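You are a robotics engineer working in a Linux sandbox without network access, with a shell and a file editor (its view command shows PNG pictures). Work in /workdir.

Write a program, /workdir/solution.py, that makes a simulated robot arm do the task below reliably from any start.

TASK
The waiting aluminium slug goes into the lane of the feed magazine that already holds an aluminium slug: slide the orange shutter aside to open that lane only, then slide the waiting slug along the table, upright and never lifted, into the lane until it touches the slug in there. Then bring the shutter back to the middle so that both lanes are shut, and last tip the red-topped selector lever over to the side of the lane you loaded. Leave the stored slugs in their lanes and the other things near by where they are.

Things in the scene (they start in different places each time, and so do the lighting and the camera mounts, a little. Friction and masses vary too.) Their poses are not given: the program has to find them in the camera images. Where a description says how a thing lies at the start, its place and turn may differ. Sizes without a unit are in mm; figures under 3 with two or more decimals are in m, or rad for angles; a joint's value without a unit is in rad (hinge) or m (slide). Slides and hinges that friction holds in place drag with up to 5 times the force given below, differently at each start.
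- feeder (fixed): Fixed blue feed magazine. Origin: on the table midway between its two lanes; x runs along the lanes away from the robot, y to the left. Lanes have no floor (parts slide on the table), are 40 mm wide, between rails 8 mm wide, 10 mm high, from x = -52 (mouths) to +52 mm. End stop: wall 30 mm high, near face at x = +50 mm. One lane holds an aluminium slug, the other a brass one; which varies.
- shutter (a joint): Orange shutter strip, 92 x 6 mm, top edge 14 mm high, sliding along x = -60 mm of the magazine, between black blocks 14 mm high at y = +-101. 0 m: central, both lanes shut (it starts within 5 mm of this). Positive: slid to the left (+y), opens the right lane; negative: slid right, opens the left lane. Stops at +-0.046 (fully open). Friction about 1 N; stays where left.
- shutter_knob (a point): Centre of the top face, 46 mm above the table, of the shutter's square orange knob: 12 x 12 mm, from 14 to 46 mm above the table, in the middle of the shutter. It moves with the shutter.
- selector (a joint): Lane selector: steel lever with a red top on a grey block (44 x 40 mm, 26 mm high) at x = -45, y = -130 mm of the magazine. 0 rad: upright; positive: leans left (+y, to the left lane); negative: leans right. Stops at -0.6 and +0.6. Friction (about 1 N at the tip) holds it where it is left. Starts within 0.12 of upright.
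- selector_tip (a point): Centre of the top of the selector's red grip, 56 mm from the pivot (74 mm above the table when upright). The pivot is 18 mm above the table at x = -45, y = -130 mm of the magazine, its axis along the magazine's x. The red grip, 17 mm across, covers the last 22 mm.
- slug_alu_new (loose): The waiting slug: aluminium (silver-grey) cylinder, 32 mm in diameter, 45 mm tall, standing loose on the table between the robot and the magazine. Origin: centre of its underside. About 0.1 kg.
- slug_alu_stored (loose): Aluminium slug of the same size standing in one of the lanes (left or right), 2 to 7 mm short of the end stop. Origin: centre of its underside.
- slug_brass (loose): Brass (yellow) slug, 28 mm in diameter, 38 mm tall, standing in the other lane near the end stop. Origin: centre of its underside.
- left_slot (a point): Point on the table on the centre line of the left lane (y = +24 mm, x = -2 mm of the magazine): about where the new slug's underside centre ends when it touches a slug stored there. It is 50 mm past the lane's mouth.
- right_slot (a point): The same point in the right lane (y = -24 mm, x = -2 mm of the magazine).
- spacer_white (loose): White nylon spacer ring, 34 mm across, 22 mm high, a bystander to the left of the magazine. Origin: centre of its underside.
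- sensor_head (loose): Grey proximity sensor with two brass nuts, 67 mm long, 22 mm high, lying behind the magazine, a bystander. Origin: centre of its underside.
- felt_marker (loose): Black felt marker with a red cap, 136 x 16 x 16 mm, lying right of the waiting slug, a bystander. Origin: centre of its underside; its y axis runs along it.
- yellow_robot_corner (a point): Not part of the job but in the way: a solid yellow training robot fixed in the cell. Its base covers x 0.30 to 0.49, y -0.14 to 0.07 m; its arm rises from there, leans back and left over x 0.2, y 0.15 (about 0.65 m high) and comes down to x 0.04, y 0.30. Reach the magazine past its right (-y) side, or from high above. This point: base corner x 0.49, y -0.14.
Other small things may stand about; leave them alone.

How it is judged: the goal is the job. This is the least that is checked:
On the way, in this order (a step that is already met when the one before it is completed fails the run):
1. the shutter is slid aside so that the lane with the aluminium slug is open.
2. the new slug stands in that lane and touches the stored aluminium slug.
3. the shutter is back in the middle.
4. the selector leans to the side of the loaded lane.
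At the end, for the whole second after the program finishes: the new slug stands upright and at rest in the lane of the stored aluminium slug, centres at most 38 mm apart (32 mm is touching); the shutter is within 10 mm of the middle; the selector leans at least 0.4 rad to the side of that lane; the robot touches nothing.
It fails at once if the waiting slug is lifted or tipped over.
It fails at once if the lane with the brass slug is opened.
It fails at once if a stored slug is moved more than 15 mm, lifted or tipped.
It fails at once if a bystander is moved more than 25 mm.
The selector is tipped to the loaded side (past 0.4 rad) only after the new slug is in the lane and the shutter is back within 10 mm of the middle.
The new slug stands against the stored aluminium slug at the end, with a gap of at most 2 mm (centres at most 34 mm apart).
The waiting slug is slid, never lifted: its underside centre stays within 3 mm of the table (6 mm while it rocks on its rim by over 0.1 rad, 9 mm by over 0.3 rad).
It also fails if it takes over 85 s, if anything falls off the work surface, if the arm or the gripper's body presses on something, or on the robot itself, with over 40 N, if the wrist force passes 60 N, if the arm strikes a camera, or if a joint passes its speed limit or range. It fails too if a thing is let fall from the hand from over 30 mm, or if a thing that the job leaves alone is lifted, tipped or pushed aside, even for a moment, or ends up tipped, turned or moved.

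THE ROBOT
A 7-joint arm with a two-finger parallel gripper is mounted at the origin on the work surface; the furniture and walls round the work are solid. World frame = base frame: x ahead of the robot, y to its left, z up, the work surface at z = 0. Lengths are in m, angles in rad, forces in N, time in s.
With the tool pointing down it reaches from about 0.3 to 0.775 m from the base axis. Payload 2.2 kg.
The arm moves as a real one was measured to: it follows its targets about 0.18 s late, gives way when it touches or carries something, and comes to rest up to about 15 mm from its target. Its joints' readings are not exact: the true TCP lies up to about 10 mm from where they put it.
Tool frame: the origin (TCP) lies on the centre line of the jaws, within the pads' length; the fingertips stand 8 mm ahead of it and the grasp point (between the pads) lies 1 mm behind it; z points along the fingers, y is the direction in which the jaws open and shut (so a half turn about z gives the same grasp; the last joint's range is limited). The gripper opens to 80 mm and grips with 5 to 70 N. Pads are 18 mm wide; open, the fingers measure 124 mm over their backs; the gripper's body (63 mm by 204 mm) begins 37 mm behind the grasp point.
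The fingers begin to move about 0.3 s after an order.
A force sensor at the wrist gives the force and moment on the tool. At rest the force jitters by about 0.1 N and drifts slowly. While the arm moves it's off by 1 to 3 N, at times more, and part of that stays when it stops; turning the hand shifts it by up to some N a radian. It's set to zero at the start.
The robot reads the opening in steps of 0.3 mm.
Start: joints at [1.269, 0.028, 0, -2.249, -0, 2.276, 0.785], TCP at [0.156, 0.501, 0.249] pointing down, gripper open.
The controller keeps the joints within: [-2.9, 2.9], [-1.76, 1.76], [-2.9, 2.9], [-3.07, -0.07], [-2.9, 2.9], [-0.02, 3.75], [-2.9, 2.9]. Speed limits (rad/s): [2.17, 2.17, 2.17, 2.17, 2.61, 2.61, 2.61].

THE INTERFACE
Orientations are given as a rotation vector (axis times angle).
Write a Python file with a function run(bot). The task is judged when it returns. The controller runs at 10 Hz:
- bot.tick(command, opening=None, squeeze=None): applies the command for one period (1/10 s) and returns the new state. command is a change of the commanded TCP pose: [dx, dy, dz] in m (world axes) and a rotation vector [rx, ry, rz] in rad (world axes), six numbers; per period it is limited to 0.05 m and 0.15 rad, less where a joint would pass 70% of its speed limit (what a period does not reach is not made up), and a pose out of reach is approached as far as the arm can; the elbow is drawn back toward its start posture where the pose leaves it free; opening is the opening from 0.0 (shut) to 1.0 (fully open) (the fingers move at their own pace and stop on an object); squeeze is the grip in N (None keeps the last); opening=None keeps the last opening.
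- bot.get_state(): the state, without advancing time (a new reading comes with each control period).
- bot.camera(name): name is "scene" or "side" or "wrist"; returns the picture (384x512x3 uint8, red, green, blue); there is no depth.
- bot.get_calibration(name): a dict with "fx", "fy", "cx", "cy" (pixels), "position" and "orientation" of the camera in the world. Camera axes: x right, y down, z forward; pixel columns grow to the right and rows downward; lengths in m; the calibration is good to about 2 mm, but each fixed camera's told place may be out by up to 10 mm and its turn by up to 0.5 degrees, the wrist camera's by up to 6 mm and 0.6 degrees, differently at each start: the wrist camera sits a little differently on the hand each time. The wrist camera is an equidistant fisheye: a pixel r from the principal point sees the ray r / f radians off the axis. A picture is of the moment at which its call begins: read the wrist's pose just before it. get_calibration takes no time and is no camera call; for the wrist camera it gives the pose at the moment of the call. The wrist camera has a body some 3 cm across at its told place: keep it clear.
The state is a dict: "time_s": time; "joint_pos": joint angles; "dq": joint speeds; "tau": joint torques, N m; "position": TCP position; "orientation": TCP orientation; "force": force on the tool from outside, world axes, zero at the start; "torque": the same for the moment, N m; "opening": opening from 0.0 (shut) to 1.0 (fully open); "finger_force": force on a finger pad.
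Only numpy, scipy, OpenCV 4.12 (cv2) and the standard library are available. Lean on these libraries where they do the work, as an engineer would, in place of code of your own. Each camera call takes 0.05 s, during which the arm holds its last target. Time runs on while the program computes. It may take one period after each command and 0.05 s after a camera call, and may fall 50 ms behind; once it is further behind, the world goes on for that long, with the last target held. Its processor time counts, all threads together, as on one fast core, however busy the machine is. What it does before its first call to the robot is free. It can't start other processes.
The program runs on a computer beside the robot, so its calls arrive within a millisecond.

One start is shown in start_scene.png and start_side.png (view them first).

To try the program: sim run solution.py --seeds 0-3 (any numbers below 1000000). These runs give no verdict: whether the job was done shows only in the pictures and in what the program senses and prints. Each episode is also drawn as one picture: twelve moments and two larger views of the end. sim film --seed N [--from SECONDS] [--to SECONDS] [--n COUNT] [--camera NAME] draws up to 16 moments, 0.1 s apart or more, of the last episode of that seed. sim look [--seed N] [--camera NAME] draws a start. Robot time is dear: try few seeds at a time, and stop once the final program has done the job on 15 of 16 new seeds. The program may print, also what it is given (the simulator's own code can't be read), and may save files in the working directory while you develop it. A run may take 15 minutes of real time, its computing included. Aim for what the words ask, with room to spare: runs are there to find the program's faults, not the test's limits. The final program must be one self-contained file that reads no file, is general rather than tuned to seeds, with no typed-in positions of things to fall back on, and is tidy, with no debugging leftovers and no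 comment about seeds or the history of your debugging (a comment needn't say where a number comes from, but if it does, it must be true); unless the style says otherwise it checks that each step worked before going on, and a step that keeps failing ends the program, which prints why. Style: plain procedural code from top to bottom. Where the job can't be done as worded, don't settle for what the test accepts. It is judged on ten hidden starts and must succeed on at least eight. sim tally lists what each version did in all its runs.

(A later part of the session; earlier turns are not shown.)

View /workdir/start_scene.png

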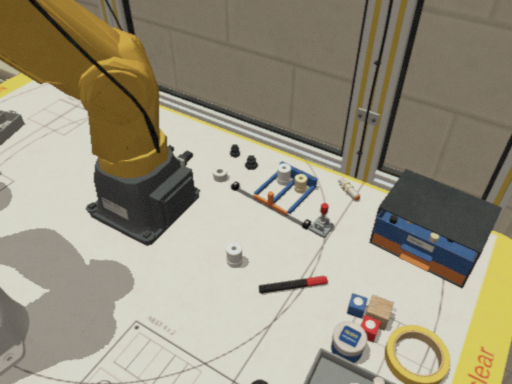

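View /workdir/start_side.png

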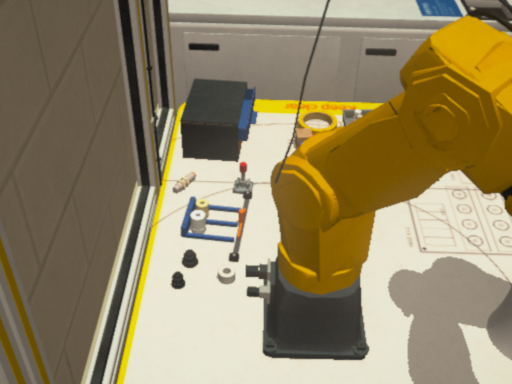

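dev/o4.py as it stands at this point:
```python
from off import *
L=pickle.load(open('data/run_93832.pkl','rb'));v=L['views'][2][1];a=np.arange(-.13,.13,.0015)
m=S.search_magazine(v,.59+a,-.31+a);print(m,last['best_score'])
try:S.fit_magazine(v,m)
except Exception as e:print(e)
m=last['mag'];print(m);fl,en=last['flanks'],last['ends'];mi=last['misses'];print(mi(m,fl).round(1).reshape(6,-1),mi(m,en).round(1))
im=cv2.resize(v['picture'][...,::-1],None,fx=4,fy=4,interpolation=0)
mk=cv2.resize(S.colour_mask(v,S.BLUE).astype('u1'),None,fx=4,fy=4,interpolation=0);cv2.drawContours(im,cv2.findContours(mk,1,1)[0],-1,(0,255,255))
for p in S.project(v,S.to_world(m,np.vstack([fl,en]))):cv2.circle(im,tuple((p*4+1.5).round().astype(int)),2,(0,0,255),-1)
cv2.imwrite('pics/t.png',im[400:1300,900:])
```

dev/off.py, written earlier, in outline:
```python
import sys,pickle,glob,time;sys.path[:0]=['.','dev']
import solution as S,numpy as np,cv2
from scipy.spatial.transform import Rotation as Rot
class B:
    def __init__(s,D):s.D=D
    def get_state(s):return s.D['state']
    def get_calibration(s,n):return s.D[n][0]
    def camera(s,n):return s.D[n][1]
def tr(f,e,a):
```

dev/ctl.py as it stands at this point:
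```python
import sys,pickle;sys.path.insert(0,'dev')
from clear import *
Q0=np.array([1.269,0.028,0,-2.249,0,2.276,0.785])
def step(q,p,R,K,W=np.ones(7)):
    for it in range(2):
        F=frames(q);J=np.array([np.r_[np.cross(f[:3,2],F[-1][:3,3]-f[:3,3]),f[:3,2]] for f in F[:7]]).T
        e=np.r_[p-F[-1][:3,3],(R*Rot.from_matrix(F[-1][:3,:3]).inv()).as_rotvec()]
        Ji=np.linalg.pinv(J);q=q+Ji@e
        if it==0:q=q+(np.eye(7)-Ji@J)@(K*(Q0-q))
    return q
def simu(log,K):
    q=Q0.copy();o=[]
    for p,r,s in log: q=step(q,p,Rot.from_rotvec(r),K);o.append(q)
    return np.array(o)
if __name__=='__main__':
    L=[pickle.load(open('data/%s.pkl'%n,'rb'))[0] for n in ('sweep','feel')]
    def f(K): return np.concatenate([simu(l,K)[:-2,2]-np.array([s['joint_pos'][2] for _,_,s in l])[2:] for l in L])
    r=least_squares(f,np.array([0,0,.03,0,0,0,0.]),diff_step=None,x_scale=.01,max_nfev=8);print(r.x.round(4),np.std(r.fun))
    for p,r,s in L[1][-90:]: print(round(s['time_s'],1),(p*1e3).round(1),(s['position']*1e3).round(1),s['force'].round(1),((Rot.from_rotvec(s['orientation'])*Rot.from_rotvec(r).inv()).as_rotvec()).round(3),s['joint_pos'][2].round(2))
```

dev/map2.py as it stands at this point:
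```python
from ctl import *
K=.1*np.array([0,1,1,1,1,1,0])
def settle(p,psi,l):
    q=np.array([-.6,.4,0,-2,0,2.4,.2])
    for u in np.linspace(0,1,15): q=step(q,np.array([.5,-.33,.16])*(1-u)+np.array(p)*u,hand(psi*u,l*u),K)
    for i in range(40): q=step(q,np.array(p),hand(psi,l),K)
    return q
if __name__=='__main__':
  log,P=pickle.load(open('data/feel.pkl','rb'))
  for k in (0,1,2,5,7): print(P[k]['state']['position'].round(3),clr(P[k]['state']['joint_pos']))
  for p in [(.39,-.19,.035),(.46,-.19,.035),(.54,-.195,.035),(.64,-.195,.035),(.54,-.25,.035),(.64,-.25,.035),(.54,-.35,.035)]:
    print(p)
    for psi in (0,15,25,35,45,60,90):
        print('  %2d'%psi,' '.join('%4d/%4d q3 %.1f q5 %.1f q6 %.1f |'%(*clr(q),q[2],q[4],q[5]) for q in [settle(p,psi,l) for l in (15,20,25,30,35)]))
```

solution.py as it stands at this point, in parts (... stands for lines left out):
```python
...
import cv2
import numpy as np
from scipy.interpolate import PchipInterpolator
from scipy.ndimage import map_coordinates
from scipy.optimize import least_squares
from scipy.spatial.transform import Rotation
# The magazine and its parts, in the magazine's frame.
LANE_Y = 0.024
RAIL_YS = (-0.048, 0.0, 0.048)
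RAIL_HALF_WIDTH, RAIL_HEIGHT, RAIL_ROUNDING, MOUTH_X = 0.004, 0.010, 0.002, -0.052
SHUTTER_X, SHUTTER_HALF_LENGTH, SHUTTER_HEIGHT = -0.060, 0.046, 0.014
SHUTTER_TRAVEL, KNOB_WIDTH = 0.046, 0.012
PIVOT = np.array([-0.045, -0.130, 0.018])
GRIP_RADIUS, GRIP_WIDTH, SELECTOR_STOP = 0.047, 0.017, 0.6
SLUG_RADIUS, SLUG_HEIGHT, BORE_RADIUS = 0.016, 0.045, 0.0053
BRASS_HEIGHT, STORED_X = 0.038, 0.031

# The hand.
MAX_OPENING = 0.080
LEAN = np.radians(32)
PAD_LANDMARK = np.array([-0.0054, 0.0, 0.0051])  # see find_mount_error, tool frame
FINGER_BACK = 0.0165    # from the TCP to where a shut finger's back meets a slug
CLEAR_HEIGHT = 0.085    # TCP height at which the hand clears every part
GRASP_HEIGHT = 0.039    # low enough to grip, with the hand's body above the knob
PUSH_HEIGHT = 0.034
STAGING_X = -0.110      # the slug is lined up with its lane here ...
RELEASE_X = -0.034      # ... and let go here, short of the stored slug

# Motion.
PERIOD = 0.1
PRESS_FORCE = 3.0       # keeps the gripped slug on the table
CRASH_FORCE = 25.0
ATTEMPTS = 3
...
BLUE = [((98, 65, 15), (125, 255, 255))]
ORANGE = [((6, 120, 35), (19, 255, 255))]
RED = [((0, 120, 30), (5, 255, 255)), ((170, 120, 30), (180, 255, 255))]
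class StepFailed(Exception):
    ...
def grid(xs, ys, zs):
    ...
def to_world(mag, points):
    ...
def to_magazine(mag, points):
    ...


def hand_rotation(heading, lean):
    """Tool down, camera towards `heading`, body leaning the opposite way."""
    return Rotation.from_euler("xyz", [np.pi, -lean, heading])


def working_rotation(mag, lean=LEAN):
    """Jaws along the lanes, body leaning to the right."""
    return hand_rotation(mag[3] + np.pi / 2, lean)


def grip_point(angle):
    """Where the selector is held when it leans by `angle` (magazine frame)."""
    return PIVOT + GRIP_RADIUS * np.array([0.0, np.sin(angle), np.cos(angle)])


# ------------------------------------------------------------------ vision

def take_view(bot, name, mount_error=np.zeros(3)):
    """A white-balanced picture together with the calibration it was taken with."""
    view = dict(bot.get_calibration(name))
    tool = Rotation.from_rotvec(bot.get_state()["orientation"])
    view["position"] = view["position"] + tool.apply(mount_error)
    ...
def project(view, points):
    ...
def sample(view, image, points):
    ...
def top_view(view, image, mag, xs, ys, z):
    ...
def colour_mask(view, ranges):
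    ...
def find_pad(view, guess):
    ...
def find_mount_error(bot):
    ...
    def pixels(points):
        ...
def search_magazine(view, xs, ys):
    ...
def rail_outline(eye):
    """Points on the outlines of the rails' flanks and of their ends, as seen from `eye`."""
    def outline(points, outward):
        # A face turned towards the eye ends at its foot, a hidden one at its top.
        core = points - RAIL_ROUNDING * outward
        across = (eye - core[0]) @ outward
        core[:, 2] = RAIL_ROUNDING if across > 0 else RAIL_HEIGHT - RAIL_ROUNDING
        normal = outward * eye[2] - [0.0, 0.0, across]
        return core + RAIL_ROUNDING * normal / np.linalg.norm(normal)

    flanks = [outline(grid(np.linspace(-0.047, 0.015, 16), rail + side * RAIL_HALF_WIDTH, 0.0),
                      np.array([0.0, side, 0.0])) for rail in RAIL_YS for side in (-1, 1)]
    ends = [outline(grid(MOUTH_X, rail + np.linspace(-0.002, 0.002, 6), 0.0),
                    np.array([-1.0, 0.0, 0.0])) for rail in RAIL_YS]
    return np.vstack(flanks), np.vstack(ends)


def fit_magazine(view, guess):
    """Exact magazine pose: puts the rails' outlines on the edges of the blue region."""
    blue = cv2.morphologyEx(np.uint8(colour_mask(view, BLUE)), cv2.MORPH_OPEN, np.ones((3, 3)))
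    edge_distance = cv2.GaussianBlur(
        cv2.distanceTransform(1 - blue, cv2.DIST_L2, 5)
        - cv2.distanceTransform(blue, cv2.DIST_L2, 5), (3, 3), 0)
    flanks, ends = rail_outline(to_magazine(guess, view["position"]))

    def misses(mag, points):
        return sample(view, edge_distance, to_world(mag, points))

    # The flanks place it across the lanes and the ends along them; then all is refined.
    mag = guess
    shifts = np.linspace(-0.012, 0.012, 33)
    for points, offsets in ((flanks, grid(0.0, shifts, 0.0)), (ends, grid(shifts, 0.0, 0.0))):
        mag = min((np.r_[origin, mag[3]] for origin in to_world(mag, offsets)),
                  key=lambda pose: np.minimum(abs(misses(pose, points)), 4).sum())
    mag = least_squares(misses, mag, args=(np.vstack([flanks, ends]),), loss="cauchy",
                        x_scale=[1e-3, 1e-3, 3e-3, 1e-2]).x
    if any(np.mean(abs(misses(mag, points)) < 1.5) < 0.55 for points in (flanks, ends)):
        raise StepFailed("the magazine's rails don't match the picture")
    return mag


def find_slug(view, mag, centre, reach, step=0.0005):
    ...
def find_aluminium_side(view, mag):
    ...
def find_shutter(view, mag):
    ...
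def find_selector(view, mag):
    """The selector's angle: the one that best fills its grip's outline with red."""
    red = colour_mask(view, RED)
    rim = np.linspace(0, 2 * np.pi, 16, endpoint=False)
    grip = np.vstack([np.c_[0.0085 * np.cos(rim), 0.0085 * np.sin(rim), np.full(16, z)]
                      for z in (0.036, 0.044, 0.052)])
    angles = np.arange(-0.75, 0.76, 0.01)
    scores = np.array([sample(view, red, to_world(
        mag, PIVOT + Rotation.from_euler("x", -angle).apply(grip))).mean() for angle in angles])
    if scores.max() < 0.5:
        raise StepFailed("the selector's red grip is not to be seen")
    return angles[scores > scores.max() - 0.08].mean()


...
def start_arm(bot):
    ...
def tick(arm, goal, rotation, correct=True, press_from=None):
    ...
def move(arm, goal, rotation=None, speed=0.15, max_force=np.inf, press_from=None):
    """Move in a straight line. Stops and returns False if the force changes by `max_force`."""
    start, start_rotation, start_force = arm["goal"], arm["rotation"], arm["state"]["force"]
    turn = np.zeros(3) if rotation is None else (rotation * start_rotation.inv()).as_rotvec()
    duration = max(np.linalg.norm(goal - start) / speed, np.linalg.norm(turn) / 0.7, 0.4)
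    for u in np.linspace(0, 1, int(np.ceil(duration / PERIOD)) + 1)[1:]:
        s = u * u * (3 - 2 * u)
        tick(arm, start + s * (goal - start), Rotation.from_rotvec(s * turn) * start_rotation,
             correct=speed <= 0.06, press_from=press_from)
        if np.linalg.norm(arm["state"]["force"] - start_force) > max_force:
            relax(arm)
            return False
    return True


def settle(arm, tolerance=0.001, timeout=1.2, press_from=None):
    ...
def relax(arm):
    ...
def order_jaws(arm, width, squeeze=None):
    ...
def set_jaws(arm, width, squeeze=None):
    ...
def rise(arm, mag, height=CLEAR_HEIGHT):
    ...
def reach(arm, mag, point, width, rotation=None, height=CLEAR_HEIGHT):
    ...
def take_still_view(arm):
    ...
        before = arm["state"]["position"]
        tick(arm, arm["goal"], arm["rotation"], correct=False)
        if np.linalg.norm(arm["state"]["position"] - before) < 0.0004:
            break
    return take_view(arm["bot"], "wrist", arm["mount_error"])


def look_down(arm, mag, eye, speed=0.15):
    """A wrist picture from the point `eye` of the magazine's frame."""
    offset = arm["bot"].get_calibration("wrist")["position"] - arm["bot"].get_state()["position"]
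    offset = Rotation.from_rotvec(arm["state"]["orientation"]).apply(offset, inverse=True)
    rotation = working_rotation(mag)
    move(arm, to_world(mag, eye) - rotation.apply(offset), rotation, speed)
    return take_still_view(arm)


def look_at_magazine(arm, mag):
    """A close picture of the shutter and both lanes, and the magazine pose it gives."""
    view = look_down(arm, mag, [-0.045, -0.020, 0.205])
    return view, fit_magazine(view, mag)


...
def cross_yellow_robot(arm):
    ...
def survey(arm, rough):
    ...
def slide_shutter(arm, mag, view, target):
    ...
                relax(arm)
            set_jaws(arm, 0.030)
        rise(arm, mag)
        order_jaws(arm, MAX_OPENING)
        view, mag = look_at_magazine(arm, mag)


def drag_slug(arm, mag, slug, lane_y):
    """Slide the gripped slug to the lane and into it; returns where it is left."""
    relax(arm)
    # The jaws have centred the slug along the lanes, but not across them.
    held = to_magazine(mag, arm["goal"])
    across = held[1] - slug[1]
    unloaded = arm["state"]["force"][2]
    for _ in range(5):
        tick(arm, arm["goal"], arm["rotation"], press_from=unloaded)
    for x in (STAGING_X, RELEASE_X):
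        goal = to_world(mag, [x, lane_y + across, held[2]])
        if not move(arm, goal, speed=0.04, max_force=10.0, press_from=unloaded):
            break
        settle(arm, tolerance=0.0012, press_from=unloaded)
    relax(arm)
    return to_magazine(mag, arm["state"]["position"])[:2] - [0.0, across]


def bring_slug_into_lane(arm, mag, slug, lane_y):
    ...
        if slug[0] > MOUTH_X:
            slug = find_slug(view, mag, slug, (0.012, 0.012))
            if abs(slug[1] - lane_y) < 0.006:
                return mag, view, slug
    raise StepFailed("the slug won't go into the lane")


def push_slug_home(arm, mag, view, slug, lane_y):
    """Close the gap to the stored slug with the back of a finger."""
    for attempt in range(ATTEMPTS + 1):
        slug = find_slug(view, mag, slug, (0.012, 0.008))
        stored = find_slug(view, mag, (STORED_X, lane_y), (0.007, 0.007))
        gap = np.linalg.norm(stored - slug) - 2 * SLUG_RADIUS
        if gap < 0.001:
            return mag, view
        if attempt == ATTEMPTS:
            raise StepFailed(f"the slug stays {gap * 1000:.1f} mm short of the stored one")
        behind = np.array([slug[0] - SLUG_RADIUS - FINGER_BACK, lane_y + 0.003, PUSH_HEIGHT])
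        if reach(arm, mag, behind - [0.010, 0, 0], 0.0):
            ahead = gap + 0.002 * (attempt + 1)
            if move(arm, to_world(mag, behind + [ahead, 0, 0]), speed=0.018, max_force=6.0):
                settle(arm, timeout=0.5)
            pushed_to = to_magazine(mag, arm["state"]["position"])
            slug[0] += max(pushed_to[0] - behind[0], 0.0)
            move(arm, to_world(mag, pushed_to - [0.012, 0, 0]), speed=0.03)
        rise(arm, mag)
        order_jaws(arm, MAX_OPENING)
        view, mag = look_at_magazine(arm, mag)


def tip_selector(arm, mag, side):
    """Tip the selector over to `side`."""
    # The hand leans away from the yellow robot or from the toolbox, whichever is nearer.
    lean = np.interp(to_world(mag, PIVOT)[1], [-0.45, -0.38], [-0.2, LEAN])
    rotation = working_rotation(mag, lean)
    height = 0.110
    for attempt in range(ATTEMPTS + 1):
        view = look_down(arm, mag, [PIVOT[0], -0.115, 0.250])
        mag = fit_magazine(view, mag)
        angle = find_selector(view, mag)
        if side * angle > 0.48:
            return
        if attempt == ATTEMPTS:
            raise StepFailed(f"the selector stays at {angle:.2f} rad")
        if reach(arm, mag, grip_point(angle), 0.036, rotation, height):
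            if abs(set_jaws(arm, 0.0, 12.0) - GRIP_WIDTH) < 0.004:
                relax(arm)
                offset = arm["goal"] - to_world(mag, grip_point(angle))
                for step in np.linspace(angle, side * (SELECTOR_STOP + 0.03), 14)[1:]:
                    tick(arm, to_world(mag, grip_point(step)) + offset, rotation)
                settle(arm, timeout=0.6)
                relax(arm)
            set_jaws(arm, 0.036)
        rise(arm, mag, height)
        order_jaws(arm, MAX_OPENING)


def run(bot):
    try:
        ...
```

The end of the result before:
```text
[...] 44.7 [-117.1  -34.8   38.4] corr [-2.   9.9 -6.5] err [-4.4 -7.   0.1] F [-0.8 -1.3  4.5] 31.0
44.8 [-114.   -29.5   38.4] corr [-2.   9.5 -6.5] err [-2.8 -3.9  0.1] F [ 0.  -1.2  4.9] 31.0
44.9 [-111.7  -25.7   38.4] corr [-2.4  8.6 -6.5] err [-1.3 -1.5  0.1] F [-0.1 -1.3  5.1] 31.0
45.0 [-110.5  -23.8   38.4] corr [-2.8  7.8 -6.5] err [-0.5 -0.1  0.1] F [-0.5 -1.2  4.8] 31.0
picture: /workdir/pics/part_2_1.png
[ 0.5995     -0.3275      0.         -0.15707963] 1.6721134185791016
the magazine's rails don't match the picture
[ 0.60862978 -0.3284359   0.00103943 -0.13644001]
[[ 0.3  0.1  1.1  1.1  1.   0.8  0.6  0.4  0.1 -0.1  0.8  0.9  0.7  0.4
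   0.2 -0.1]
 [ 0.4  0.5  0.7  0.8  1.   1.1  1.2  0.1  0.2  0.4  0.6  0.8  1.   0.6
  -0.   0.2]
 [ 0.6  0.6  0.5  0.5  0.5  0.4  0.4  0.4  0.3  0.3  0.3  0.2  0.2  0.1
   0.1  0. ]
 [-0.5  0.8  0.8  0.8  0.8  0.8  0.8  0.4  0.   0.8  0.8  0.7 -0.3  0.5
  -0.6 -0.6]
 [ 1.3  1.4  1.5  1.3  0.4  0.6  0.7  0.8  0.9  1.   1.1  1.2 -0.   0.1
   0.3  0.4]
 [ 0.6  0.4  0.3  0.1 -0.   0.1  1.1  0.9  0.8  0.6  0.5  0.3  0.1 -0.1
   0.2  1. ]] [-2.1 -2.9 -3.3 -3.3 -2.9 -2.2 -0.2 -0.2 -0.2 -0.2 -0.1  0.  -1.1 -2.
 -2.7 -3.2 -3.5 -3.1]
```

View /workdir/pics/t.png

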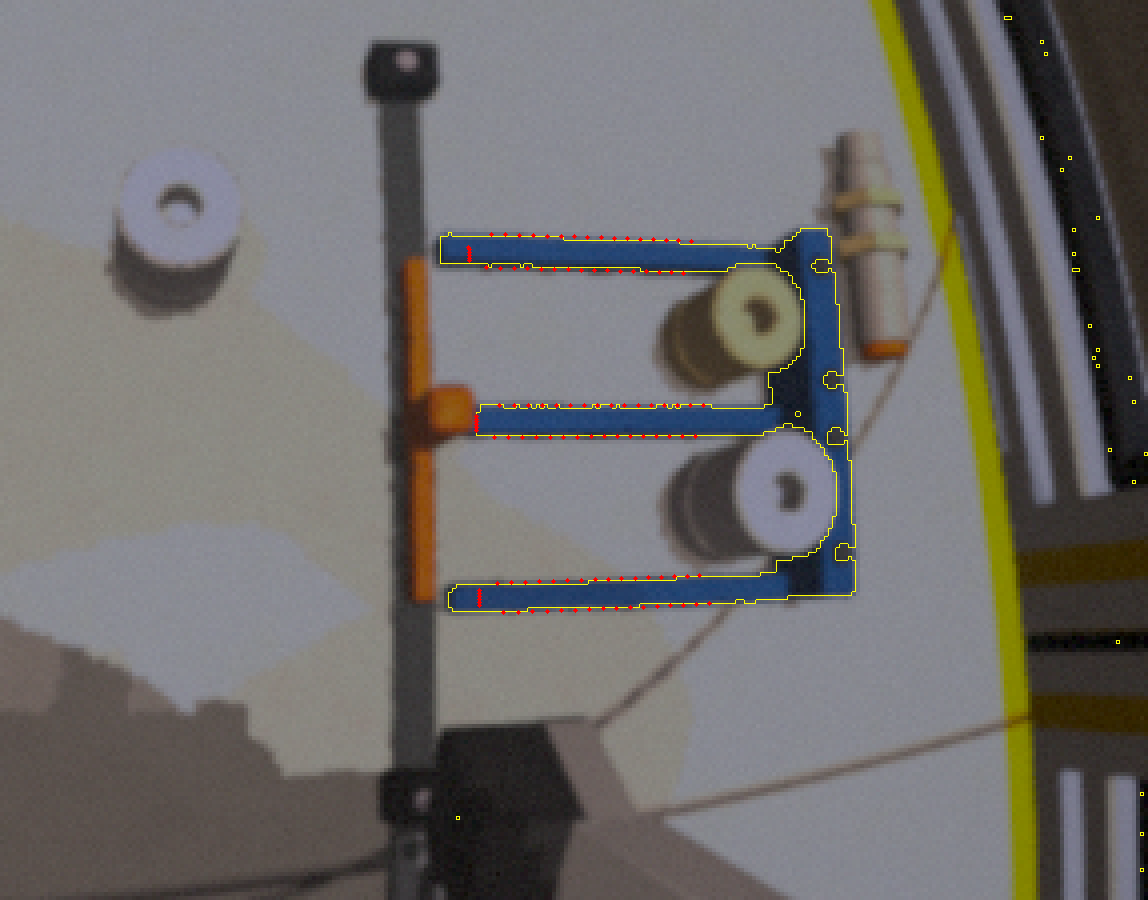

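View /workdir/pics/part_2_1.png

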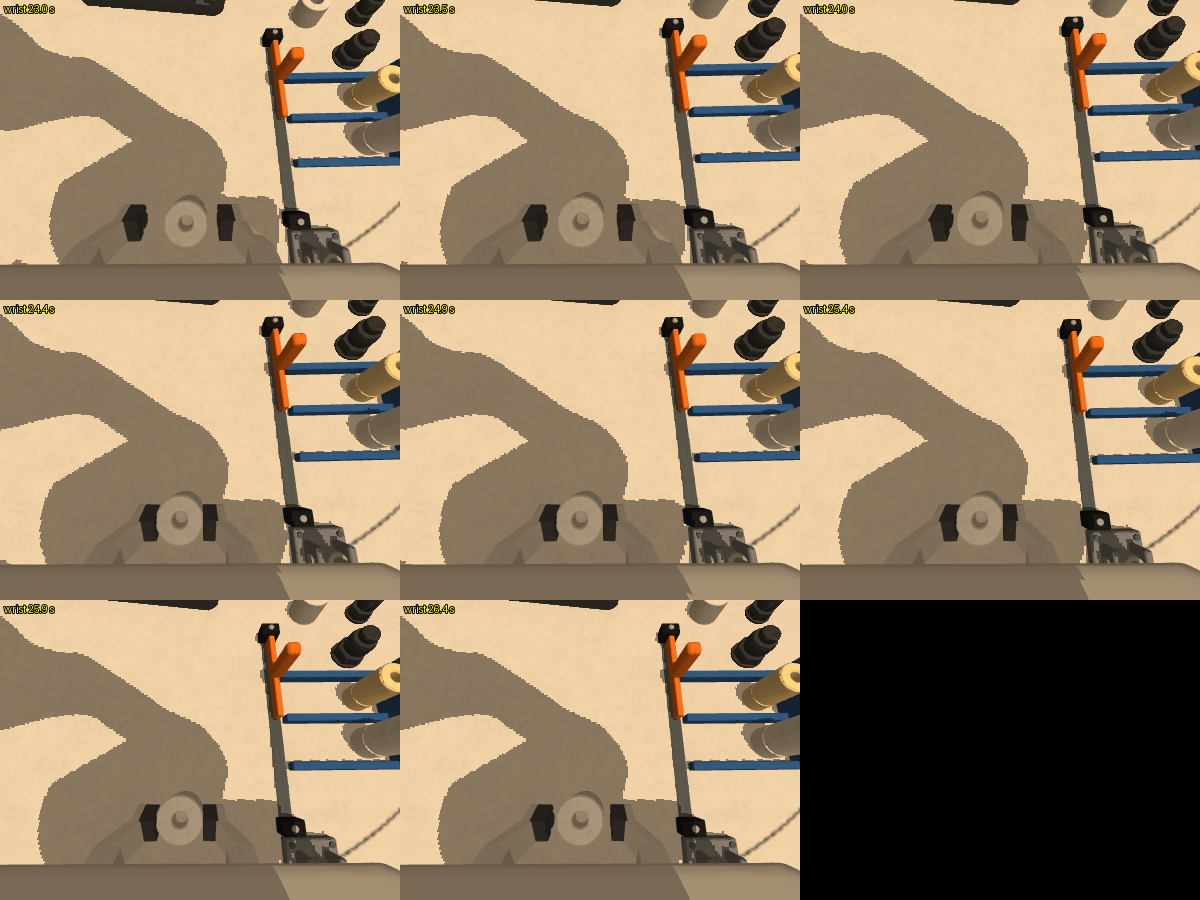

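```bash
cd /workdir; python3 - <<'E'
s=open('solution.py').read()
def rep(a,b):
    global s
    assert s.count(a)==1,a
    s=s.replace(a,b)
rep('''    ends = [outline(grid(MOUTH_X, rail + np.linspace(-0.002, 0.002, 6), 0.0),
                    np.array([-1.0, 0.0, 0.0])) for rail in RAIL_YS]''','''    # The knob may hide the middle rail's end.
    ends = [outline(grid(MOUTH_X, rail + np.linspace(-0.002, 0.002, 8), 0.0),
                    np.array([-1.0, 0.0, 0.0])) for rail in RAIL_YS[::2]]''')
rep('''def working_rotation(mag, lean=LEAN):
    """Jaws along the lanes, body leaning to the right."""
    return hand_rotation(mag[3] + np.pi / 2, lean)
''','''def working_rotation(mag, lean=LEAN, turn=0.0):
    """Jaws along the lanes (or turned from them), body leaning to the right."""
    return hand_rotation(mag[3] + np.pi / 2 + turn, lean)


def turn_clear_of_selector(slug):
    """The least turn of the hand that keeps its body off the selector at the slug."""
    dx, dy = PIVOT[:2] - slug
    for turn in sorted(np.radians(np.arange(-60, 31, 5)), key=abs):
        along = dx * np.cos(turn) + dy * np.sin(turn)
        aside = dx * np.sin(turn) - dy * np.cos(turn)
        gap_along = max(along - BODY_HALF_LENGTH, 0.0)
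        gap_aside = max(BODY_LOW_SIDE[0] - aside, aside - BODY_LOW_SIDE[1], 0.0)
        if np.hypot(gap_along, gap_aside) > 0.027:
            return turn
    raise StepFailed("the slug stands too near the selector to be gripped")


def route_into_lane(slug, turn, lane_y):
    """Where the slug is taken, and how the hand is turned there, leg by leg."""
    route = []
    if slug[1] < -0.044:
        # Here the hand's body is level with the selector: go round behind it.
        away = slug - PIVOT[:2]
        if turn != 0.0 and np.linalg.norm(away) < 0.145:
            route.append((PIVOT[:2] + 0.150 * away / np.linalg.norm(away), turn))
        route.append((np.array([-0.175, -LANE_Y]), 0.0))
    return route + [(np.array([x, lane_y]), 0.0) for x in (STAGING_X, RELEASE_X)]
''')
rep('''CLEAR_HEIGHT = 0.085 ''','''BODY_HALF_LENGTH = 0.102
BODY_LOW_SIDE = (0.015, 0.059)  # this far aside of the TCP the body is below the selector's top
CLEAR_HEIGHT = 0.090 ''')
a=s.index("def drag_slug");b=s.index("def push_slug_home")
s=s[:a]+'''def drag_slug(arm, mag, slug, turn, lane_y):
    """Slide the gripped slug to the lane and into it; returns where it is left."""
    def across_jaws():
        direction = Rotation.from_euler("z", -mag[3]).apply(arm["rotation"].apply([1, 0, 0]))[:2]
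        return direction / np.linalg.norm(direction)

    relax(arm)
    # The jaws have centred the slug between them, but not across the pads.
    held = to_magazine(mag, arm["goal"])
    offset = (held[:2] - slug) @ across_jaws()
    unloaded = arm["state"]["force"][2]
    for _ in range(5):
        tick(arm, arm["goal"], arm["rotation"], press_from=unloaded)
    for place, turn in route_into_lane(slug, turn, lane_y):
        tcp = place + offset * np.array([-np.sin(turn), np.cos(turn)])
        if not move(arm, to_world(mag, [*tcp, held[2]]), working_rotation(mag, turn=turn),
                    speed=0.04, max_force=10.0, press_from=unloaded):
            break
        if place[0] >= STAGING_X:
            settle(arm, tolerance=0.0012, press_from=unloaded)
    relax(arm)
    return to_magazine(mag, arm["goal"])[:2] - offset * across_jaws()


def bring_slug_into_lane(arm, mag, slug, lane_y):
    """Returns the latest magazine pose, picture and place of the slug."""
    for _ in range(ATTEMPTS):
        view = look_down(arm, mag, [*slug, 0.220])
        slug = find_slug(view, mag, slug, (0.015, 0.015))
        turn = turn_clear_of_selector(slug)
        if reach(arm, mag, [*slug, GRASP_HEIGHT], 0.052, working_rotation(mag, turn=turn)):
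            if abs(set_jaws(arm, 0.0, 45.0) - 2 * SLUG_RADIUS) < 0.003:
                slug = drag_slug(arm, mag, slug, turn, lane_y)
            set_jaws(arm, 0.042)
        rise(arm, mag)
        order_jaws(arm, MAX_OPENING)
        if slug[0] > MOUTH_X:
            view, mag = look_at_magazine(arm, mag)
            slug = find_slug(view, mag, slug, (0.012, 0.012))
            if abs(slug[1] - lane_y) < 0.006:
                return mag, view, slug
    raise StepFailed("the slug won't go into the lane")


'''+s[b:]
rep("np.linalg.norm(turn) / 0.7, 0.4)","np.linalg.norm(turn) / (0.7 if speed > 0.06 else 0.3), 0.4)") if 0 else None
open('solution.py','w').write(s)
E
python3 dev/o4.py | head -3
cat > dev/o5.py <<'E'
from off import *
for f in ('104801','86899','110747','99893'):
    L=pickle.load(open('data/run_%s.pkl'%f,'rb'));m=[c[2] for c in L['calls'] if c[1]=='fit_magazine'][1];sl=[c[2] for c in L['calls'] if c[1]=='find_slug'][1]
    o=[]
    for k in (2,3,4,5):
        try:o.append((S.find_slug(L['views'][k][1],m,sl,(.012,.012))*1e3).round(1))
        except S.StepFailed:o.append(None)
    print(f,o)
sys.settrace(None)
for y in np.arange(-.14,-.03,.01):print(round(y,2),[round(np.degrees(S.turn_clear_of_selector(np.array([x,y])))) for x in np.arange(-.19,-.099,.01)])
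E
python3 dev/o5.py
```

```text
[ 0.5995     -0.3275      0.         -0.15707963] 1.6721134185791016
[ 0.59994997 -0.32731233  0.00140172 -0.14034742]
[[ 0.5  0.4  0.2  0.   0.9  1.1  1.   0.8  0.6  0.4  0.2  0.   0.8  1.
104801 [array([-176. ,   35.5]), array([-174. ,   40.5]), array([-174. ,   40.5]), array([-175.5,   37. ])]
86899 [array([-161. ,  -97.5]), None, None, array([-158.5,  -96. ])]
110747 [array([-201.5,  -18. ]), array([-200.5,  -12. ]), array([-200. ,  -11.5]), array([-202.5,  -18.5])]
99893 [array([-146.5,  -20.5]), array([-145.,  -15.]), array([-145. ,  -14.5]), array([-145.,  -18.])]
-0.14 [0, 0, 0, 0, -5, -5, -5, -5, -5, -5]
-0.13 [0, 0, 0, -5, -10, -10, -10, -10, -15, -15]
-0.12 [0, 0, -5, -10, -15, -15, -15, -20, -20, -25]
-0.11 [0, 0, -10, -15, -20, -20, -25, -25, -30, -35]
-0.1 [0, 0, -10, -20, -25, -25, -30, -35, -35, -40]
-0.09 [0, 0, -10, -25, -30, -30, -35, -40, -45, -50]
-0.08 [0, 0, -10, 20, 25, 30, -40, -45, -50, -55]
-0.07 [0, 0, -5, 15, 20, 20, 25, 25, -55, -60]
-0.06 [0, 0, -5, 10, 10, 15, 15, 15, 20, 25]
-0.05 [0, 0, 0, 5, 5, 5, 5, 5, 10, 10]
-0.04 [0, 0, 0, 0, 0, 0, 0, 0, 0, 0]
-0.03 [0, 0, 0, 0, 0, 0, 0, 0, 0, 0]
```

```bash
cd /workdir; cat > dev/routes.py <<'E'
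import sys;sys.path[:0]=['.','dev']
from ctl import *
import solution as S
K=.1*np.array([0,1,1,1,1,1,0]);rng=np.random.default_rng(0)
def boxd(F,P):
    p=(P-F[:3,3])@F[:3,:3];lo=np.array([-.0315,-.102,-.13]);hi=np.array([.0315,.102,-.038])
    return np.linalg.norm(np.maximum(0,np.maximum(lo-p,p-hi)),axis=1).min()
TB=S.grid(np.arange(.555,.71,.01),np.arange(-.70,-.507,.008),.10)
out=[]
for it in range(70):
    mag=np.array([rng.choice([.54,.59,.64]),rng.choice([-.225,-.225,-.27,-.325]),0,rng.uniform(-.17,.17)]);side=rng.choice([-1,1]);ly=side*.024
    while 1:
        sl=S.to_magazine(mag,np.array([rng.uniform(.35,.49),rng.choice([-.19,rng.uniform(-.35,-.27)]),0]))[:2]
        if -.25<sl[0]<-.11:break
    t=S.turn_clear_of_selector(sl);W=lambda p:S.to_world(mag,p);R0=S.working_rotation(mag);Rt=S.working_rotation(mag,turn=t)
    Rs=S.working_rotation(mag,np.interp(W(S.PIVOT)[1],[-.45,-.38],[-.2,S.LEAN]))
    wp=[('look',W([-.045,-.047,.09]),R0,20),('knob',W([-.06,0,.039]),R0,30),('knob',W([-.06,-side*.046,.039]),R0,20),('up',W([-.06,-side*.046,.09]),R0,15),('hov',W([*sl,.09]),Rt,25),('grasp',W([*sl,.039]),Rt,25)]
    wp+=[('drag%d'%i,W([*p,.039]),S.working_rotation(mag,turn=a),20) for i,(p,a) in enumerate(S.route_into_lane(sl,t,ly))]
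    wp+=[('push',W([-.028,ly+.003,.034]),R0,60),('up',W([-.04,ly,.09]),R0,10),('l',W([-.045,-.14,.136]),R0,30),('selh',W([-.045,-.13,.11]),Rs,15),('sel',W(S.grip_point(0)),Rs,20),('sel',W(S.grip_point(side*.6)),Rs,25)]
    q=np.array([-.7,.2,.1,-2,.2,2.3,-1.5]);p0=W([-.13,-.08,.225]);Ra=R0
    for i in range(20):q=step(q,p0,R0,K)
    lever=W(np.array([S.PIVOT+r*np.array([0,np.sin(a),np.cos(a)]) for a in(-.12,.12) for r in(.03,.04,.0475)]))
    y=(999,);se=(999,);tb=999;qm=0
    for nm,p,R,n in wp:
        w=(R*Ra.inv()).as_rotvec()
        for k,u in enumerate(np.linspace(0,1,n)):
            q=step(q,p0+(p-p0)*u,Rot.from_rotvec(w*u)*Ra,K)
            if k%3==0 or k==n-1:
                y=min(y,(clr(q)[0],nm));F=frames(q)[-1];qm=max(qm,abs(q[6]))
                if nm[:3]!='sel':se=min(se,(round(boxd(F,lever)*1e3-8.5),nm))
                tb=min(tb,round(boxd(F,TB)*1e3))
        p0,Ra=p,R
    out.append((y,se,tb,round(qm,2),mag.round(2),side,(sl*1e3).round(),round(np.degrees(t))))
for k in (0,1,2):
    for o in sorted(out,key=lambda o:o[k])[:7]:print(*o)
    print()
print(max(o[3] for o in out))
E
python3 dev/routes.py
```

```text
(-62, 'sel') (13, 'knob') 28 26.81 [ 0.64 -0.32  0.    0.03] 1 [-149.  139.] 0
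(-60, 'sel') (31, 'drag1') 73 284.77 [ 0.64 -0.27  0.    0.08] -1 [-209.  -61.] 0
(-60, 'sel') (31, 'drag0') 55 99.52 [ 0.64 -0.32  0.    0.11] -1 [-235.   28.] 0
(-60, 'sel') (31, 'drag0') 0 37.95 [ 0.64 -0.32  0.    0.04] -1 [-231.   34.] 0
(-59, 'l') (31, 'drag0') 53 270.1 [ 0.64 -0.32  0.    0.07] -1 [-244.    5.] 0
(-59, 'selh') (31, 'drag0') 56 112.91 [ 0.64 -0.32  0.    0.17] -1 [-238.  177.] 0
(-58, 'sel') (31, 'drag0') 53 236.18 [ 0.64 -0.32  0.    0.03] -1 [-210.   20.] 0

(50, 'push') (12, 'drag0') 48 1.82 [ 0.59 -0.22  0.    0.11] -1 [-141.  -91.] -30
(43, 'knob') (13, 'drag0') 53 1.89 [ 0.54 -0.22  0.    0.13] -1 [-122.  -95.] -35
(6, 'l') (13, 'knob') 48 1.78 [ 0.64 -0.27  0.    0.15] 1 [-162.  105.] 0
(18, 'push') (13, 'knob') 64 1.85 [ 0.64 -0.22  0.    0.17] 1 [-204.  -39.] 0
(32, 'push') (13, 'knob') 55 1.72 [ 0.64 -0.27  0.   -0.04] 1 [-192.   73.] 0
(54, 'push') (13, 'knob') 79 1.77 [ 0.59 -0.22  0.   -0.  ] 1 [-160. -100.] -20
(77, 'drag2') (13, 'knob') 53 2.12 [ 0.54 -0.27  0.   -0.07] 1 [-134.  -81.] 30

(17, 'sel') (26, 'drag0') 0 1.7 [ 0.64 -0.32  0.   -0.12] -1 [-190.  -37.] 0
(-60, 'sel') (31, 'drag0') 0 37.95 [ 0.64 -0.32  0.    0.04] -1 [-231.   34.] 0
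(-41, 'selh') (30, 'drag0') 2 30.03 [ 0.64 -0.32  0.   -0.03] -1 [-162.  -27.] 0
(55, 'sel') (31, 'drag0') 4 1.86 [ 0.54 -0.32  0.    0.12] -1 [-115.   49.] 0
(29, 'drag0') (31, 'drag0') 20 1.74 [ 0.54 -0.27  0.   -0.14] -1 [-127.   63.] 0
(51, 'drag0') (31, 'drag0') 22 1.66 [ 0.59 -0.27  0.   -0.11] -1 [-125.   66.] 0
(9, 'l') (31, 'drag0') 24 1.81 [ 0.64 -0.27  0.    0.11] -1 [-196.  101.] 0

284.77
```

```bash
cd /workdir; cat > dev/selmap.py <<'E'
import sys;sys.path[:0]=['.','dev']
from map2 import *
import solution as S
def boxd(F,P):
    p=(P-F[:3,3])@F[:3,:3];lo=np.array([-.0315,-.102,-.13]);hi=np.array([.0315,.102,-.038])
    return np.linalg.norm(np.maximum(0,np.maximum(lo-p,p-hi)),axis=1).min()
TB=S.grid(np.arange(.555,.71,.01),np.arange(-.70,-.507,.008),.10)
for x in (.48,.55,.615):
  for y in (-.345,-.38,-.42,-.46):
    o=''
    for l in (-20,-10,0,10,20,30):
        a=settle((x,y+.027,.057),90,l);b=settle((x,y-.027,.057),90,l);c=settle((x,y,.11),90,l)
        o+='%3d: y%4d tb%3d q4 %.1f |'%(l,min(clr(a)[0],clr(b)[0]),boxd(frames(b)[-1],TB)*1e3,max(b[3],c[3]))
    q=settle((x-.02,y-.025,.136),45,32);print(x,y,o,'look',clr(q)[0],q[3].round(1),q[5].round(1))
for p in [(.6,-.37,.09),(.58,-.375,.04),(.61,-.35,.034),(.6,-.27,.09),(.612,-.2,.034)]:
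    print(p,[(h,l,clr(q)[0],q[3].round(2)) for h,l in((90,32),(90,25),(75,32),(60,32)) for q in [settle(p,h,l)]])
E
python3 dev/selmap.py
```

```text
0.48 -0.345 -20: y -26 tb119 q4 -2.1 |-10: y  -6 tb111 q4 -2.1 |  0: y  31 tb104 q4 -2.0 | 10: y  69 tb 94 q4 -1.9 | 20: y  91 tb 81 q4 -1.8 | 30: y 105 tb 64 q4 -1.6 | look 123 -2.0 2.4
0.48 -0.38 -20: y   0 tb 84 q4 -2.0 |-10: y  22 tb 76 q4 -2.0 |  0: y  61 tb 69 q4 -1.9 | 10: y  83 tb 60 q4 -1.8 | 20: y  98 tb 48 q4 -1.7 | 30: y 109 tb 34 q4 -1.5 | look 138 -1.9 2.3
0.48 -0.42 -20: y  20 tb 44 q4 -1.9 |-10: y  52 tb 36 q4 -1.9 |  0: y  75 tb 29 q4 -1.8 | 10: y  92 tb 21 q4 -1.7 | 20: y 103 tb 11 q4 -1.5 | 30: y 109 tb  0 q4 -1.3 | look 157 -1.8 2.2
0.48 -0.46 -20: y  31 tb  5 q4 -1.8 |-10: y  62 tb  0 q4 -1.8 |  0: y  84 tb  0 q4 -1.6 | 10: y  96 tb  0 q4 -1.5 | 20: y 103 tb  0 q4 -1.3 | 30: y 109 tb  0 q4 -1.1 | look 173 -1.7 2.2
0.55 -0.345 -20: y -19 tb119 q4 -1.9 |-10: y  10 tb111 q4 -1.8 |  0: y  33 tb104 q4 -1.7 | 10: y  52 tb 94 q4 -1.6 | 20: y  67 tb 81 q4 -1.5 | 30: y  73 tb 64 q4 -1.4 | look 120 -1.9 2.4
0.55 -0.38 -20: y -11 tb 84 q4 -1.8 |-10: y  18 tb 76 q4 -1.7 |  0: y  41 tb 69 q4 -1.6 | 10: y  59 tb 60 q4 -1.5 | 20: y  66 tb 48 q4 -1.4 | 30: y  73 tb 34 q4 -1.2 | look 136 -1.7 2.3
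0.55 -0.42 -20: y   0 tb 44 q4 -1.7 |-10: y  29 tb 36 q4 -1.6 |  0: y  49 tb 29 q4 -1.5 | 10: y  59 tb 21 q4 -1.4 | 20: y  66 tb 11 q4 -1.2 | 30: y  74 tb  0 q4 -0.9 | look 145 -1.6 2.2
0.55 -0.46 -20: y  14 tb  5 q4 -1.6 |-10: y  36 tb  0 q4 -1.5 |  0: y  49 tb  0 q4 -1.4 | 10: y  59 tb  0 q4 -1.2 | 20: y  68 tb  0 q4 -0.9 | 30: y  75 tb606 q4 -0.8 | look 142 -1.4 2.1
0.615 -0.345 -20: y -39 tb119 q4 -1.6 |-10: y -13 tb111 q4 -1.5 |  0: y   9 tb104 q4 -1.5 | 10: y  20 tb 94 q4 -1.3 | 20: y  28 tb 81 q4 -1.2 | 30: y  35 tb 64 q4 -1.0 | look 110 -1.6 2.3
0.615 -0.38 -20: y -30 tb 84 q4 -1.5 |-10: y  -3 tb 76 q4 -1.4 |  0: y  10 tb 69 q4 -1.3 | 10: y  20 tb 60 q4 -1.2 | 20: y  28 tb 48 q4 -1.0 | 30: y  36 tb 34 q4 12.2 | look 112 -1.5 2.3
0.615 -0.42 -20: y -18 tb 44 q4 -1.4 |-10: y  -1 tb 36 q4 -1.3 |  0: y  10 tb 29 q4 -1.2 | 10: y  21 tb 21 q4 -1.0 | 20: y  15 tb 14 q4 -0.2 | 30: y  33 tb681 q4 46.9 | look 109 -1.4 2.2
0.615 -0.46 -20: y -18 tb  5 q4 -1.3 |-10: y  -2 tb  0 q4 -1.1 |  0: y  13 tb  0 q4 -0.9 | 10: y  24 tb572 q4 14.7 | 20: y  29 tb640 q4 51.0 | 30: y -32 tb460 q4 419.3 | look 107 -1.2 2.1
(0.6, -0.37, 0.09) [(90, 32, 51, np.float64(-1.06)), (90, 25, 47, np.float64(-1.2)), (75, 32, 71, np.float64(-1.28)), (60, 32, 89, np.float64(-1.46))]
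(0.58, -0.375, 0.04) [(90, 32, 56, np.float64(-1.13)), (90, 25, 51, np.float64(-1.27)), (75, 32, 76, np.float64(-1.32)), (60, 32, 91, np.float64(-1.49))]
(0.61, -0.35, 0.034) [(90, 32, 37, np.float64(-1.06)), (90, 25, 32, np.float64(-1.2)), (75, 32, 57, np.float64(-1.27)), (60, 32, 72, np.float64(-1.44))]
(0.6, -0.27, 0.09) [(90, 32, 55, np.float64(-1.48)), (90, 25, 51, np.float64(-1.56)), (75, 32, 75, np.float64(-1.63)), (60, 32, 84, np.float64(-1.76))]
(0.612, -0.2, 0.034) [(90, 32, 31, np.float64(-1.58)), (90, 25, 25, np.float64(-1.65)), (75, 32, 51, np.float64(-1.71)), (60, 32, 66, np.float64(-1.83))]
```

```bash
cd /workdir; cat > dev/selmap2.py <<'E'
import sys;sys.path[:0]=['.','dev']
from map2 import *
import solution as S
def boxd(F,P):
    p=(P-F[:3,3])@F[:3,:3];lo=np.array([-.0315,-.102,-.13]);hi=np.array([.0315,.102,-.038])
    return np.linalg.norm(np.maximum(0,np.maximum(lo-p,p-hi)),axis=1).min()
TB=S.grid(np.arange(.555,.71,.01),np.arange(-.70,-.507,.008),.10)
def st(p,R):
    q=settle((.5,-.38,.14),90,10);R0=hand(90,10);w=(R*R0.inv()).as_rotvec()
    for u in np.linspace(0,1,12):q=step(q,np.array([.5,-.38,.14])*(1-u)+np.array(p)*u,Rot.from_rotvec(w*u)*R0,K)
    for i in range(20):q=step(q,np.array(p),R,K)
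    return q
for pit in (15,25):
 for x in (.48,.55,.615):
  for y in (-.345,-.40,-.43,-.46):
    o=''
    for l in (-10,0,10,20):
        R=Rot.from_euler('y',-pit,degrees=True)*hand(90,l)
        a=st((x,y+.03,.066),R);b=st((x,y-.03,.066),R)
        o+='%3d: y%4d tb%3d q4 %.1f |'%(l,min(clr(a)[0],clr(b)[0]),boxd(frames(b)[-1],TB)*1e3,b[3])
    print(pit,x,y,o)
E
python3 dev/selmap2.py
```

```text
15 0.48 -0.345 -10: y -12 tb112 q4 -2.2 |  0: y  31 tb104 q4 -2.1 | 10: y  76 tb 97 q4 -2.0 | 20: y 105 tb 88 q4 -1.9 |
15 0.48 -0.4 -10: y  38 tb 61 q4 -2.1 |  0: y  81 tb 52 q4 -2.0 | 10: y 111 tb 44 q4 -1.9 | 20: y 127 tb 37 q4 -1.7 |
15 0.48 -0.43 -10: y  65 tb 37 q4 -2.0 |  0: y 106 tb 29 q4 -1.9 | 10: y 123 tb 21 q4 -1.8 | 20: y 135 tb 12 q4 -1.6 |
15 0.48 -0.46 -10: y  93 tb 27 q4 -1.9 |  0: y 116 tb 24 q4 -1.8 | 10: y 129 tb 18 q4 -1.7 | 20: y 138 tb 11 q4 -1.5 |
15 0.55 -0.345 -10: y   3 tb109 q4 -2.0 |  0: y  45 tb101 q4 -1.9 | 10: y  82 tb 94 q4 -1.8 | 20: y  95 tb 82 q4 -1.7 |
15 0.55 -0.4 -10: y  46 tb 54 q4 -1.8 |  0: y  76 tb 46 q4 -1.8 | 10: y  93 tb 39 q4 -1.6 | 20: y 103 tb 31 q4 -1.5 |
15 0.55 -0.43 -10: y  57 tb 26 q4 -1.8 |  0: y  83 tb 17 q4 -1.7 | 10: y  97 tb 10 q4 -1.5 | 20: y 103 tb  2 q4 -1.4 |
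15 0.55 -0.46 -10: y  67 tb 10 q4 -1.7 |  0: y  88 tb  6 q4 -1.6 | 10: y  97 tb  1 q4 -1.4 | 20: y 103 tb  0 q4 -1.2 |
15 0.615 -0.345 -10: y   5 tb108 q4 -1.7 |  0: y  36 tb101 q4 -1.7 | 10: y  57 tb 91 q4 -1.6 | 20: y  66 tb 76 q4 -1.4 |
15 0.615 -0.4 -10: y  23 tb 53 q4 -1.6 |  0: y  48 tb 46 q4 -1.5 | 10: y  60 tb 36 q4 -1.4 | 20: y  66 tb 25 q4 -1.2 |
15 0.615 -0.43 -10: y  30 tb 23 q4 -1.5 |  0: y  49 tb 16 q4 -1.4 | 10: y  59 tb  7 q4 -1.2 | 20: y  66 tb  0 q4 -1.0 |
15 0.615 -0.46 -10: y  31 tb  0 q4 -1.4 |  0: y  48 tb  0 q4 -1.3 | 10: y  60 tb  0 q4 -1.1 | 20: y  62 tb  0 q4 -0.8 |
25 0.48 -0.345 -10: y  -9 tb117 q4 -2.3 |  0: y  28 tb108 q4 -2.2 | 10: y  84 tb100 q4 -2.1 | 20: y 125 tb 93 q4 -2.0 |
25 0.48 -0.4 -10: y  45 tb 69 q4 -2.1 |  0: y  88 tb 60 q4 -2.0 | 10: y 137 tb 52 q4 -1.9 | 20: y 146 tb 43 q4 -1.8 |
25 0.48 -0.43 -10: y  76 tb 49 q4 -2.0 |  0: y 120 tb 42 q4 -2.0 | 10: y 148 tb 34 q4 -1.8 | 20: y 156 tb 26 q4 -1.7 |
25 0.48 -0.46 -10: y 104 tb 41 q4 -1.9 |  0: y 150 tb 38 q4 -1.9 | 10: y 156 tb 33 q4 -1.7 | 20: y 160 tb 25 q4 -1.6 |
25 0.55 -0.345 -10: y   4 tb109 q4 -2.0 |  0: y  47 tb101 q4 -2.0 | 10: y  96 tb 94 q4 -1.9 | 20: y 118 tb 83 q4 -1.8 |
25 0.55 -0.4 -10: y  51 tb 55 q4 -1.9 |  0: y  95 tb 47 q4 -1.8 | 10: y 122 tb 40 q4 -1.7 | 20: y 126 tb 31 q4 -1.6 |
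25 0.55 -0.43 -10: y  76 tb 27 q4 -1.8 |  0: y 117 tb 18 q4 -1.7 | 10: y 123 tb 10 q4 -1.6 | 20: y 127 tb  3 q4 -1.5 |
25 0.55 -0.46 -10: y 100 tb 12 q4 -1.7 |  0: y 117 tb  9 q4 -1.6 | 10: y 123 tb  3 q4 -1.5 | 20: y 126 tb  0 q4 -1.4 |
25 0.615 -0.345 -10: y  21 tb108 q4 -1.8 |  0: y  61 tb101 q4 -1.8 | 10: y  86 tb 89 q4 -1.7 | 20: y  90 tb 74 q4 -1.6 |
25 0.615 -0.4 -10: y  47 tb 53 q4 -1.7 |  0: y  75 tb 46 q4 -1.6 | 10: y  85 tb 35 q4 -1.5 | 20: y  90 tb 22 q4 -1.3 |
25 0.615 -0.43 -10: y  52 tb 23 q4 -1.6 |  0: y  76 tb 16 q4 -1.5 | 10: y  85 tb  6 q4 -1.4 | 20: y  90 tb  0 q4 -1.2 |
25 0.615 -0.46 -10: y  55 tb  0 q4 -1.5 |  0: y  75 tb  0 q4 -1.4 | 10: y  85 tb  0 q4 -1.2 | 20: y  90 tb  0 q4 -1.0 |
```

```bash
cd /workdir; python3 - <<'E'
s=open('solution.py').read()
def rep(a,b):
    global s
    assert s.count(a)==1,a
    s=s.replace(a,b)
a=s.index("def grip_point");b=s.index("# ------------------------------------------------------------------ vision")
s=s[:a]+'''def selector_rotation(mag):
    """Hand for pushing the selector with the side of its shut fingers.

    Pitched back, which keeps the elbow high, and leaning away from the
    toolbox on the right or the yellow robot on the left, whichever is nearer.
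    """
    lean = np.interp(to_world(mag, PIVOT)[1], [-0.46, -0.34], [-0.2, 0.2])
    pitch = Rotation.from_rotvec(-0.35 * np.array([-np.sin(mag[3]), np.cos(mag[3]), 0.0]))
    return pitch * hand_rotation(mag[3] + np.pi / 2, lean)


'''+s[b:]
rep('''def working_rotation(mag, lean=LEAN, turn=0.0):''','def working_rotation(mag, turn=0.0):')
rep("hand_rotation(mag[3] + np.pi / 2 + turn, lean)","hand_rotation(mag[3] + np.pi / 2 + turn, LEAN)")
s=s.replace("turn=turn)","turn)")
rep("GRIP_RADIUS, GRIP_WIDTH, SELECTOR_STOP = 0.047, 0.017, 0.6","LEVER_LENGTH, GRIP_RADIUS = 0.056, 0.0085")
rep("np.c_[0.0085 * np.cos(rim), 0.0085 * np.sin(rim), np.full(16, z)]\n                      for z","np.c_[GRIP_RADIUS * np.cos(rim), GRIP_RADIUS * np.sin(rim), np.full(16, z)]\n                      for z")
rep("def look_down(arm, mag, eye, speed=0.15):","def look_down(arm, mag, eye, turn=0.0, speed=0.15):")
rep("    rotation = working_rotation(mag)\n    move","    rotation = working_rotation(mag, turn)\n    move")
rep("MAX_OPENING = 0.080","MAX_OPENING, PAD_HALF_WIDTH = 0.080, 0.009")
a=s.index("def tip_selector");b=s.index("def run(")
s=s[:a]+'''def tip_selector(arm, mag, side):
    """Push the selector over to its stop on `side`."""
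    push_height, clear_height = 0.067, 0.115
    for attempt in range(ATTEMPTS + 1):
        view = look_down(arm, mag, [PIVOT[0], PIVOT[1], 0.250], turn=-np.pi / 4)
        mag = fit_magazine(view, mag)
        angle = find_selector(view, mag)
        if side * angle > 0.5:
            return
        if attempt == ATTEMPTS:
            raise StepFailed(f"the selector stays at {angle:.2f} rad")
        # Come down beside the lever, then push to a few mm past where it meets its stop.
        top = min(side * LEVER_LENGTH * np.sin(angle), 0.0)
        beside = PIVOT[1] + side * (top - GRIP_RADIUS - PAD_HALF_WIDTH - 0.009)
        beyond = PIVOT[1] + side * (0.014 + 0.003 * attempt)
        if reach(arm, mag, [PIVOT[0], beside, push_height], 0.0, selector_rotation(mag), clear_height):
            if move(arm, to_world(mag, [PIVOT[0], beyond, push_height]), speed=0.025, max_force=14.0):
                settle(arm, timeout=0.5)
            relax(arm)
        rise(arm, mag, clear_height)
        order_jaws(arm, MAX_OPENING)


'''+s[b:]
open('solution.py','w').write(s)
s=open('dev/routes.py').read()
s=s.replace("Rs=S.working_rotation(mag,np.interp(W(S.PIVOT)[1],[-.45,-.38],[-.2,S.LEAN]))","Rs=S.selector_rotation(mag);Rl=S.working_rotation(mag,-np.pi/4)")
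s=s.replace("('l',W([-.045,-.14,.136]),R0,30),('selh',W([-.045,-.13,.11]),Rs,15),('sel',W(S.grip_point(0)),Rs,20),('sel',W(S.grip_point(side*.6)),Rs,25)]","('l',W([-.065,-.15,.136]),Rl,15),('selh',W([-.045,-.13-side*.03,.115]),Rs,15),('sel',W([-.045,-.13-side*.03,.067]),Rs,20),('sel',W([-.045,-.13+side*.014,.067]),Rs,25),('selu',W([-.045,-.13+side*.014,.115]),Rs,6),('sell',W([-.065,-.15,.136]),Rl,15)]")
open('dev/routes.py','w').write(s)
E
python3 dev/routes.py
```

```text
(17, 'push') (31, 'drag0') 58 1.82 [ 0.64 -0.22  0.    0.12] -1 [-186.   58.] 0
(18, 'push') (13, 'knob') 58 1.85 [ 0.64 -0.22  0.    0.17] 1 [-204.  -39.] 0
(18, 'push') (31, 'drag0') 1 1.93 [ 0.64 -0.32  0.    0.17] -1 [-238.  177.] 0
(18, 'push') (13, 'knob') 30 1.8 [ 0.64 -0.27  0.    0.16] 1 [-157.  107.] 0
(19, 'push') (13, 'knob') 32 1.79 [ 0.64 -0.27  0.    0.15] 1 [-162.  105.] 0
(19, 'push') (13, 'knob') 32 1.79 [ 0.64 -0.27  0.    0.15] 1 [-155.  104.] 0
(20, 'push') (13, 'knob') 58 1.84 [ 0.64 -0.22  0.    0.15] 1 [-144.   57.] 0

(50, 'push') (12, 'drag0') 58 1.9 [ 0.59 -0.22  0.    0.11] -1 [-141.  -91.] -30
(43, 'knob') (13, 'drag0') 59 2.02 [ 0.54 -0.22  0.    0.13] -1 [-122.  -95.] -35
(19, 'push') (13, 'knob') 32 1.79 [ 0.64 -0.27  0.    0.15] 1 [-162.  105.] 0
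(18, 'push') (13, 'knob') 58 1.85 [ 0.64 -0.22  0.    0.17] 1 [-204.  -39.] 0
(32, 'push') (13, 'knob') 47 1.72 [ 0.64 -0.27  0.   -0.04] 1 [-192.   73.] 0
(54, 'push') (13, 'knob') 59 1.84 [ 0.59 -0.22  0.   -0.  ] 1 [-160. -100.] -20
(77, 'drag2') (13, 'knob') 55 2.12 [ 0.54 -0.27  0.   -0.07] 1 [-134.  -81.] 30

(31, 'push') (13, 'knob') 0 1.84 [ 0.64 -0.32  0.    0.04] 1 [-233.   63.] 0
(31, 'push') (13, 'knob') 0 1.69 [ 0.64 -0.32  0.    0.03] 1 [-149.  139.] 0
(18, 'push') (31, 'drag0') 1 1.93 [ 0.64 -0.32  0.    0.17] -1 [-238.  177.] 0
(24, 'push') (31, 'drag0') 6 1.8 [ 0.64 -0.32  0.    0.11] -1 [-182.  156.] 0
(24, 'push') (31, 'drag0') 6 1.89 [ 0.64 -0.32  0.    0.11] -1 [-235.   28.] 0
(30, 'push') (31, 'drag0') 10 1.88 [ 0.64 -0.32  0.    0.07] -1 [-244.    5.] 0
(32, 'push') (31, 'drag0') 12 1.84 [ 0.64 -0.32  0.    0.04] -1 [-231.   34.] 0

2.12
```

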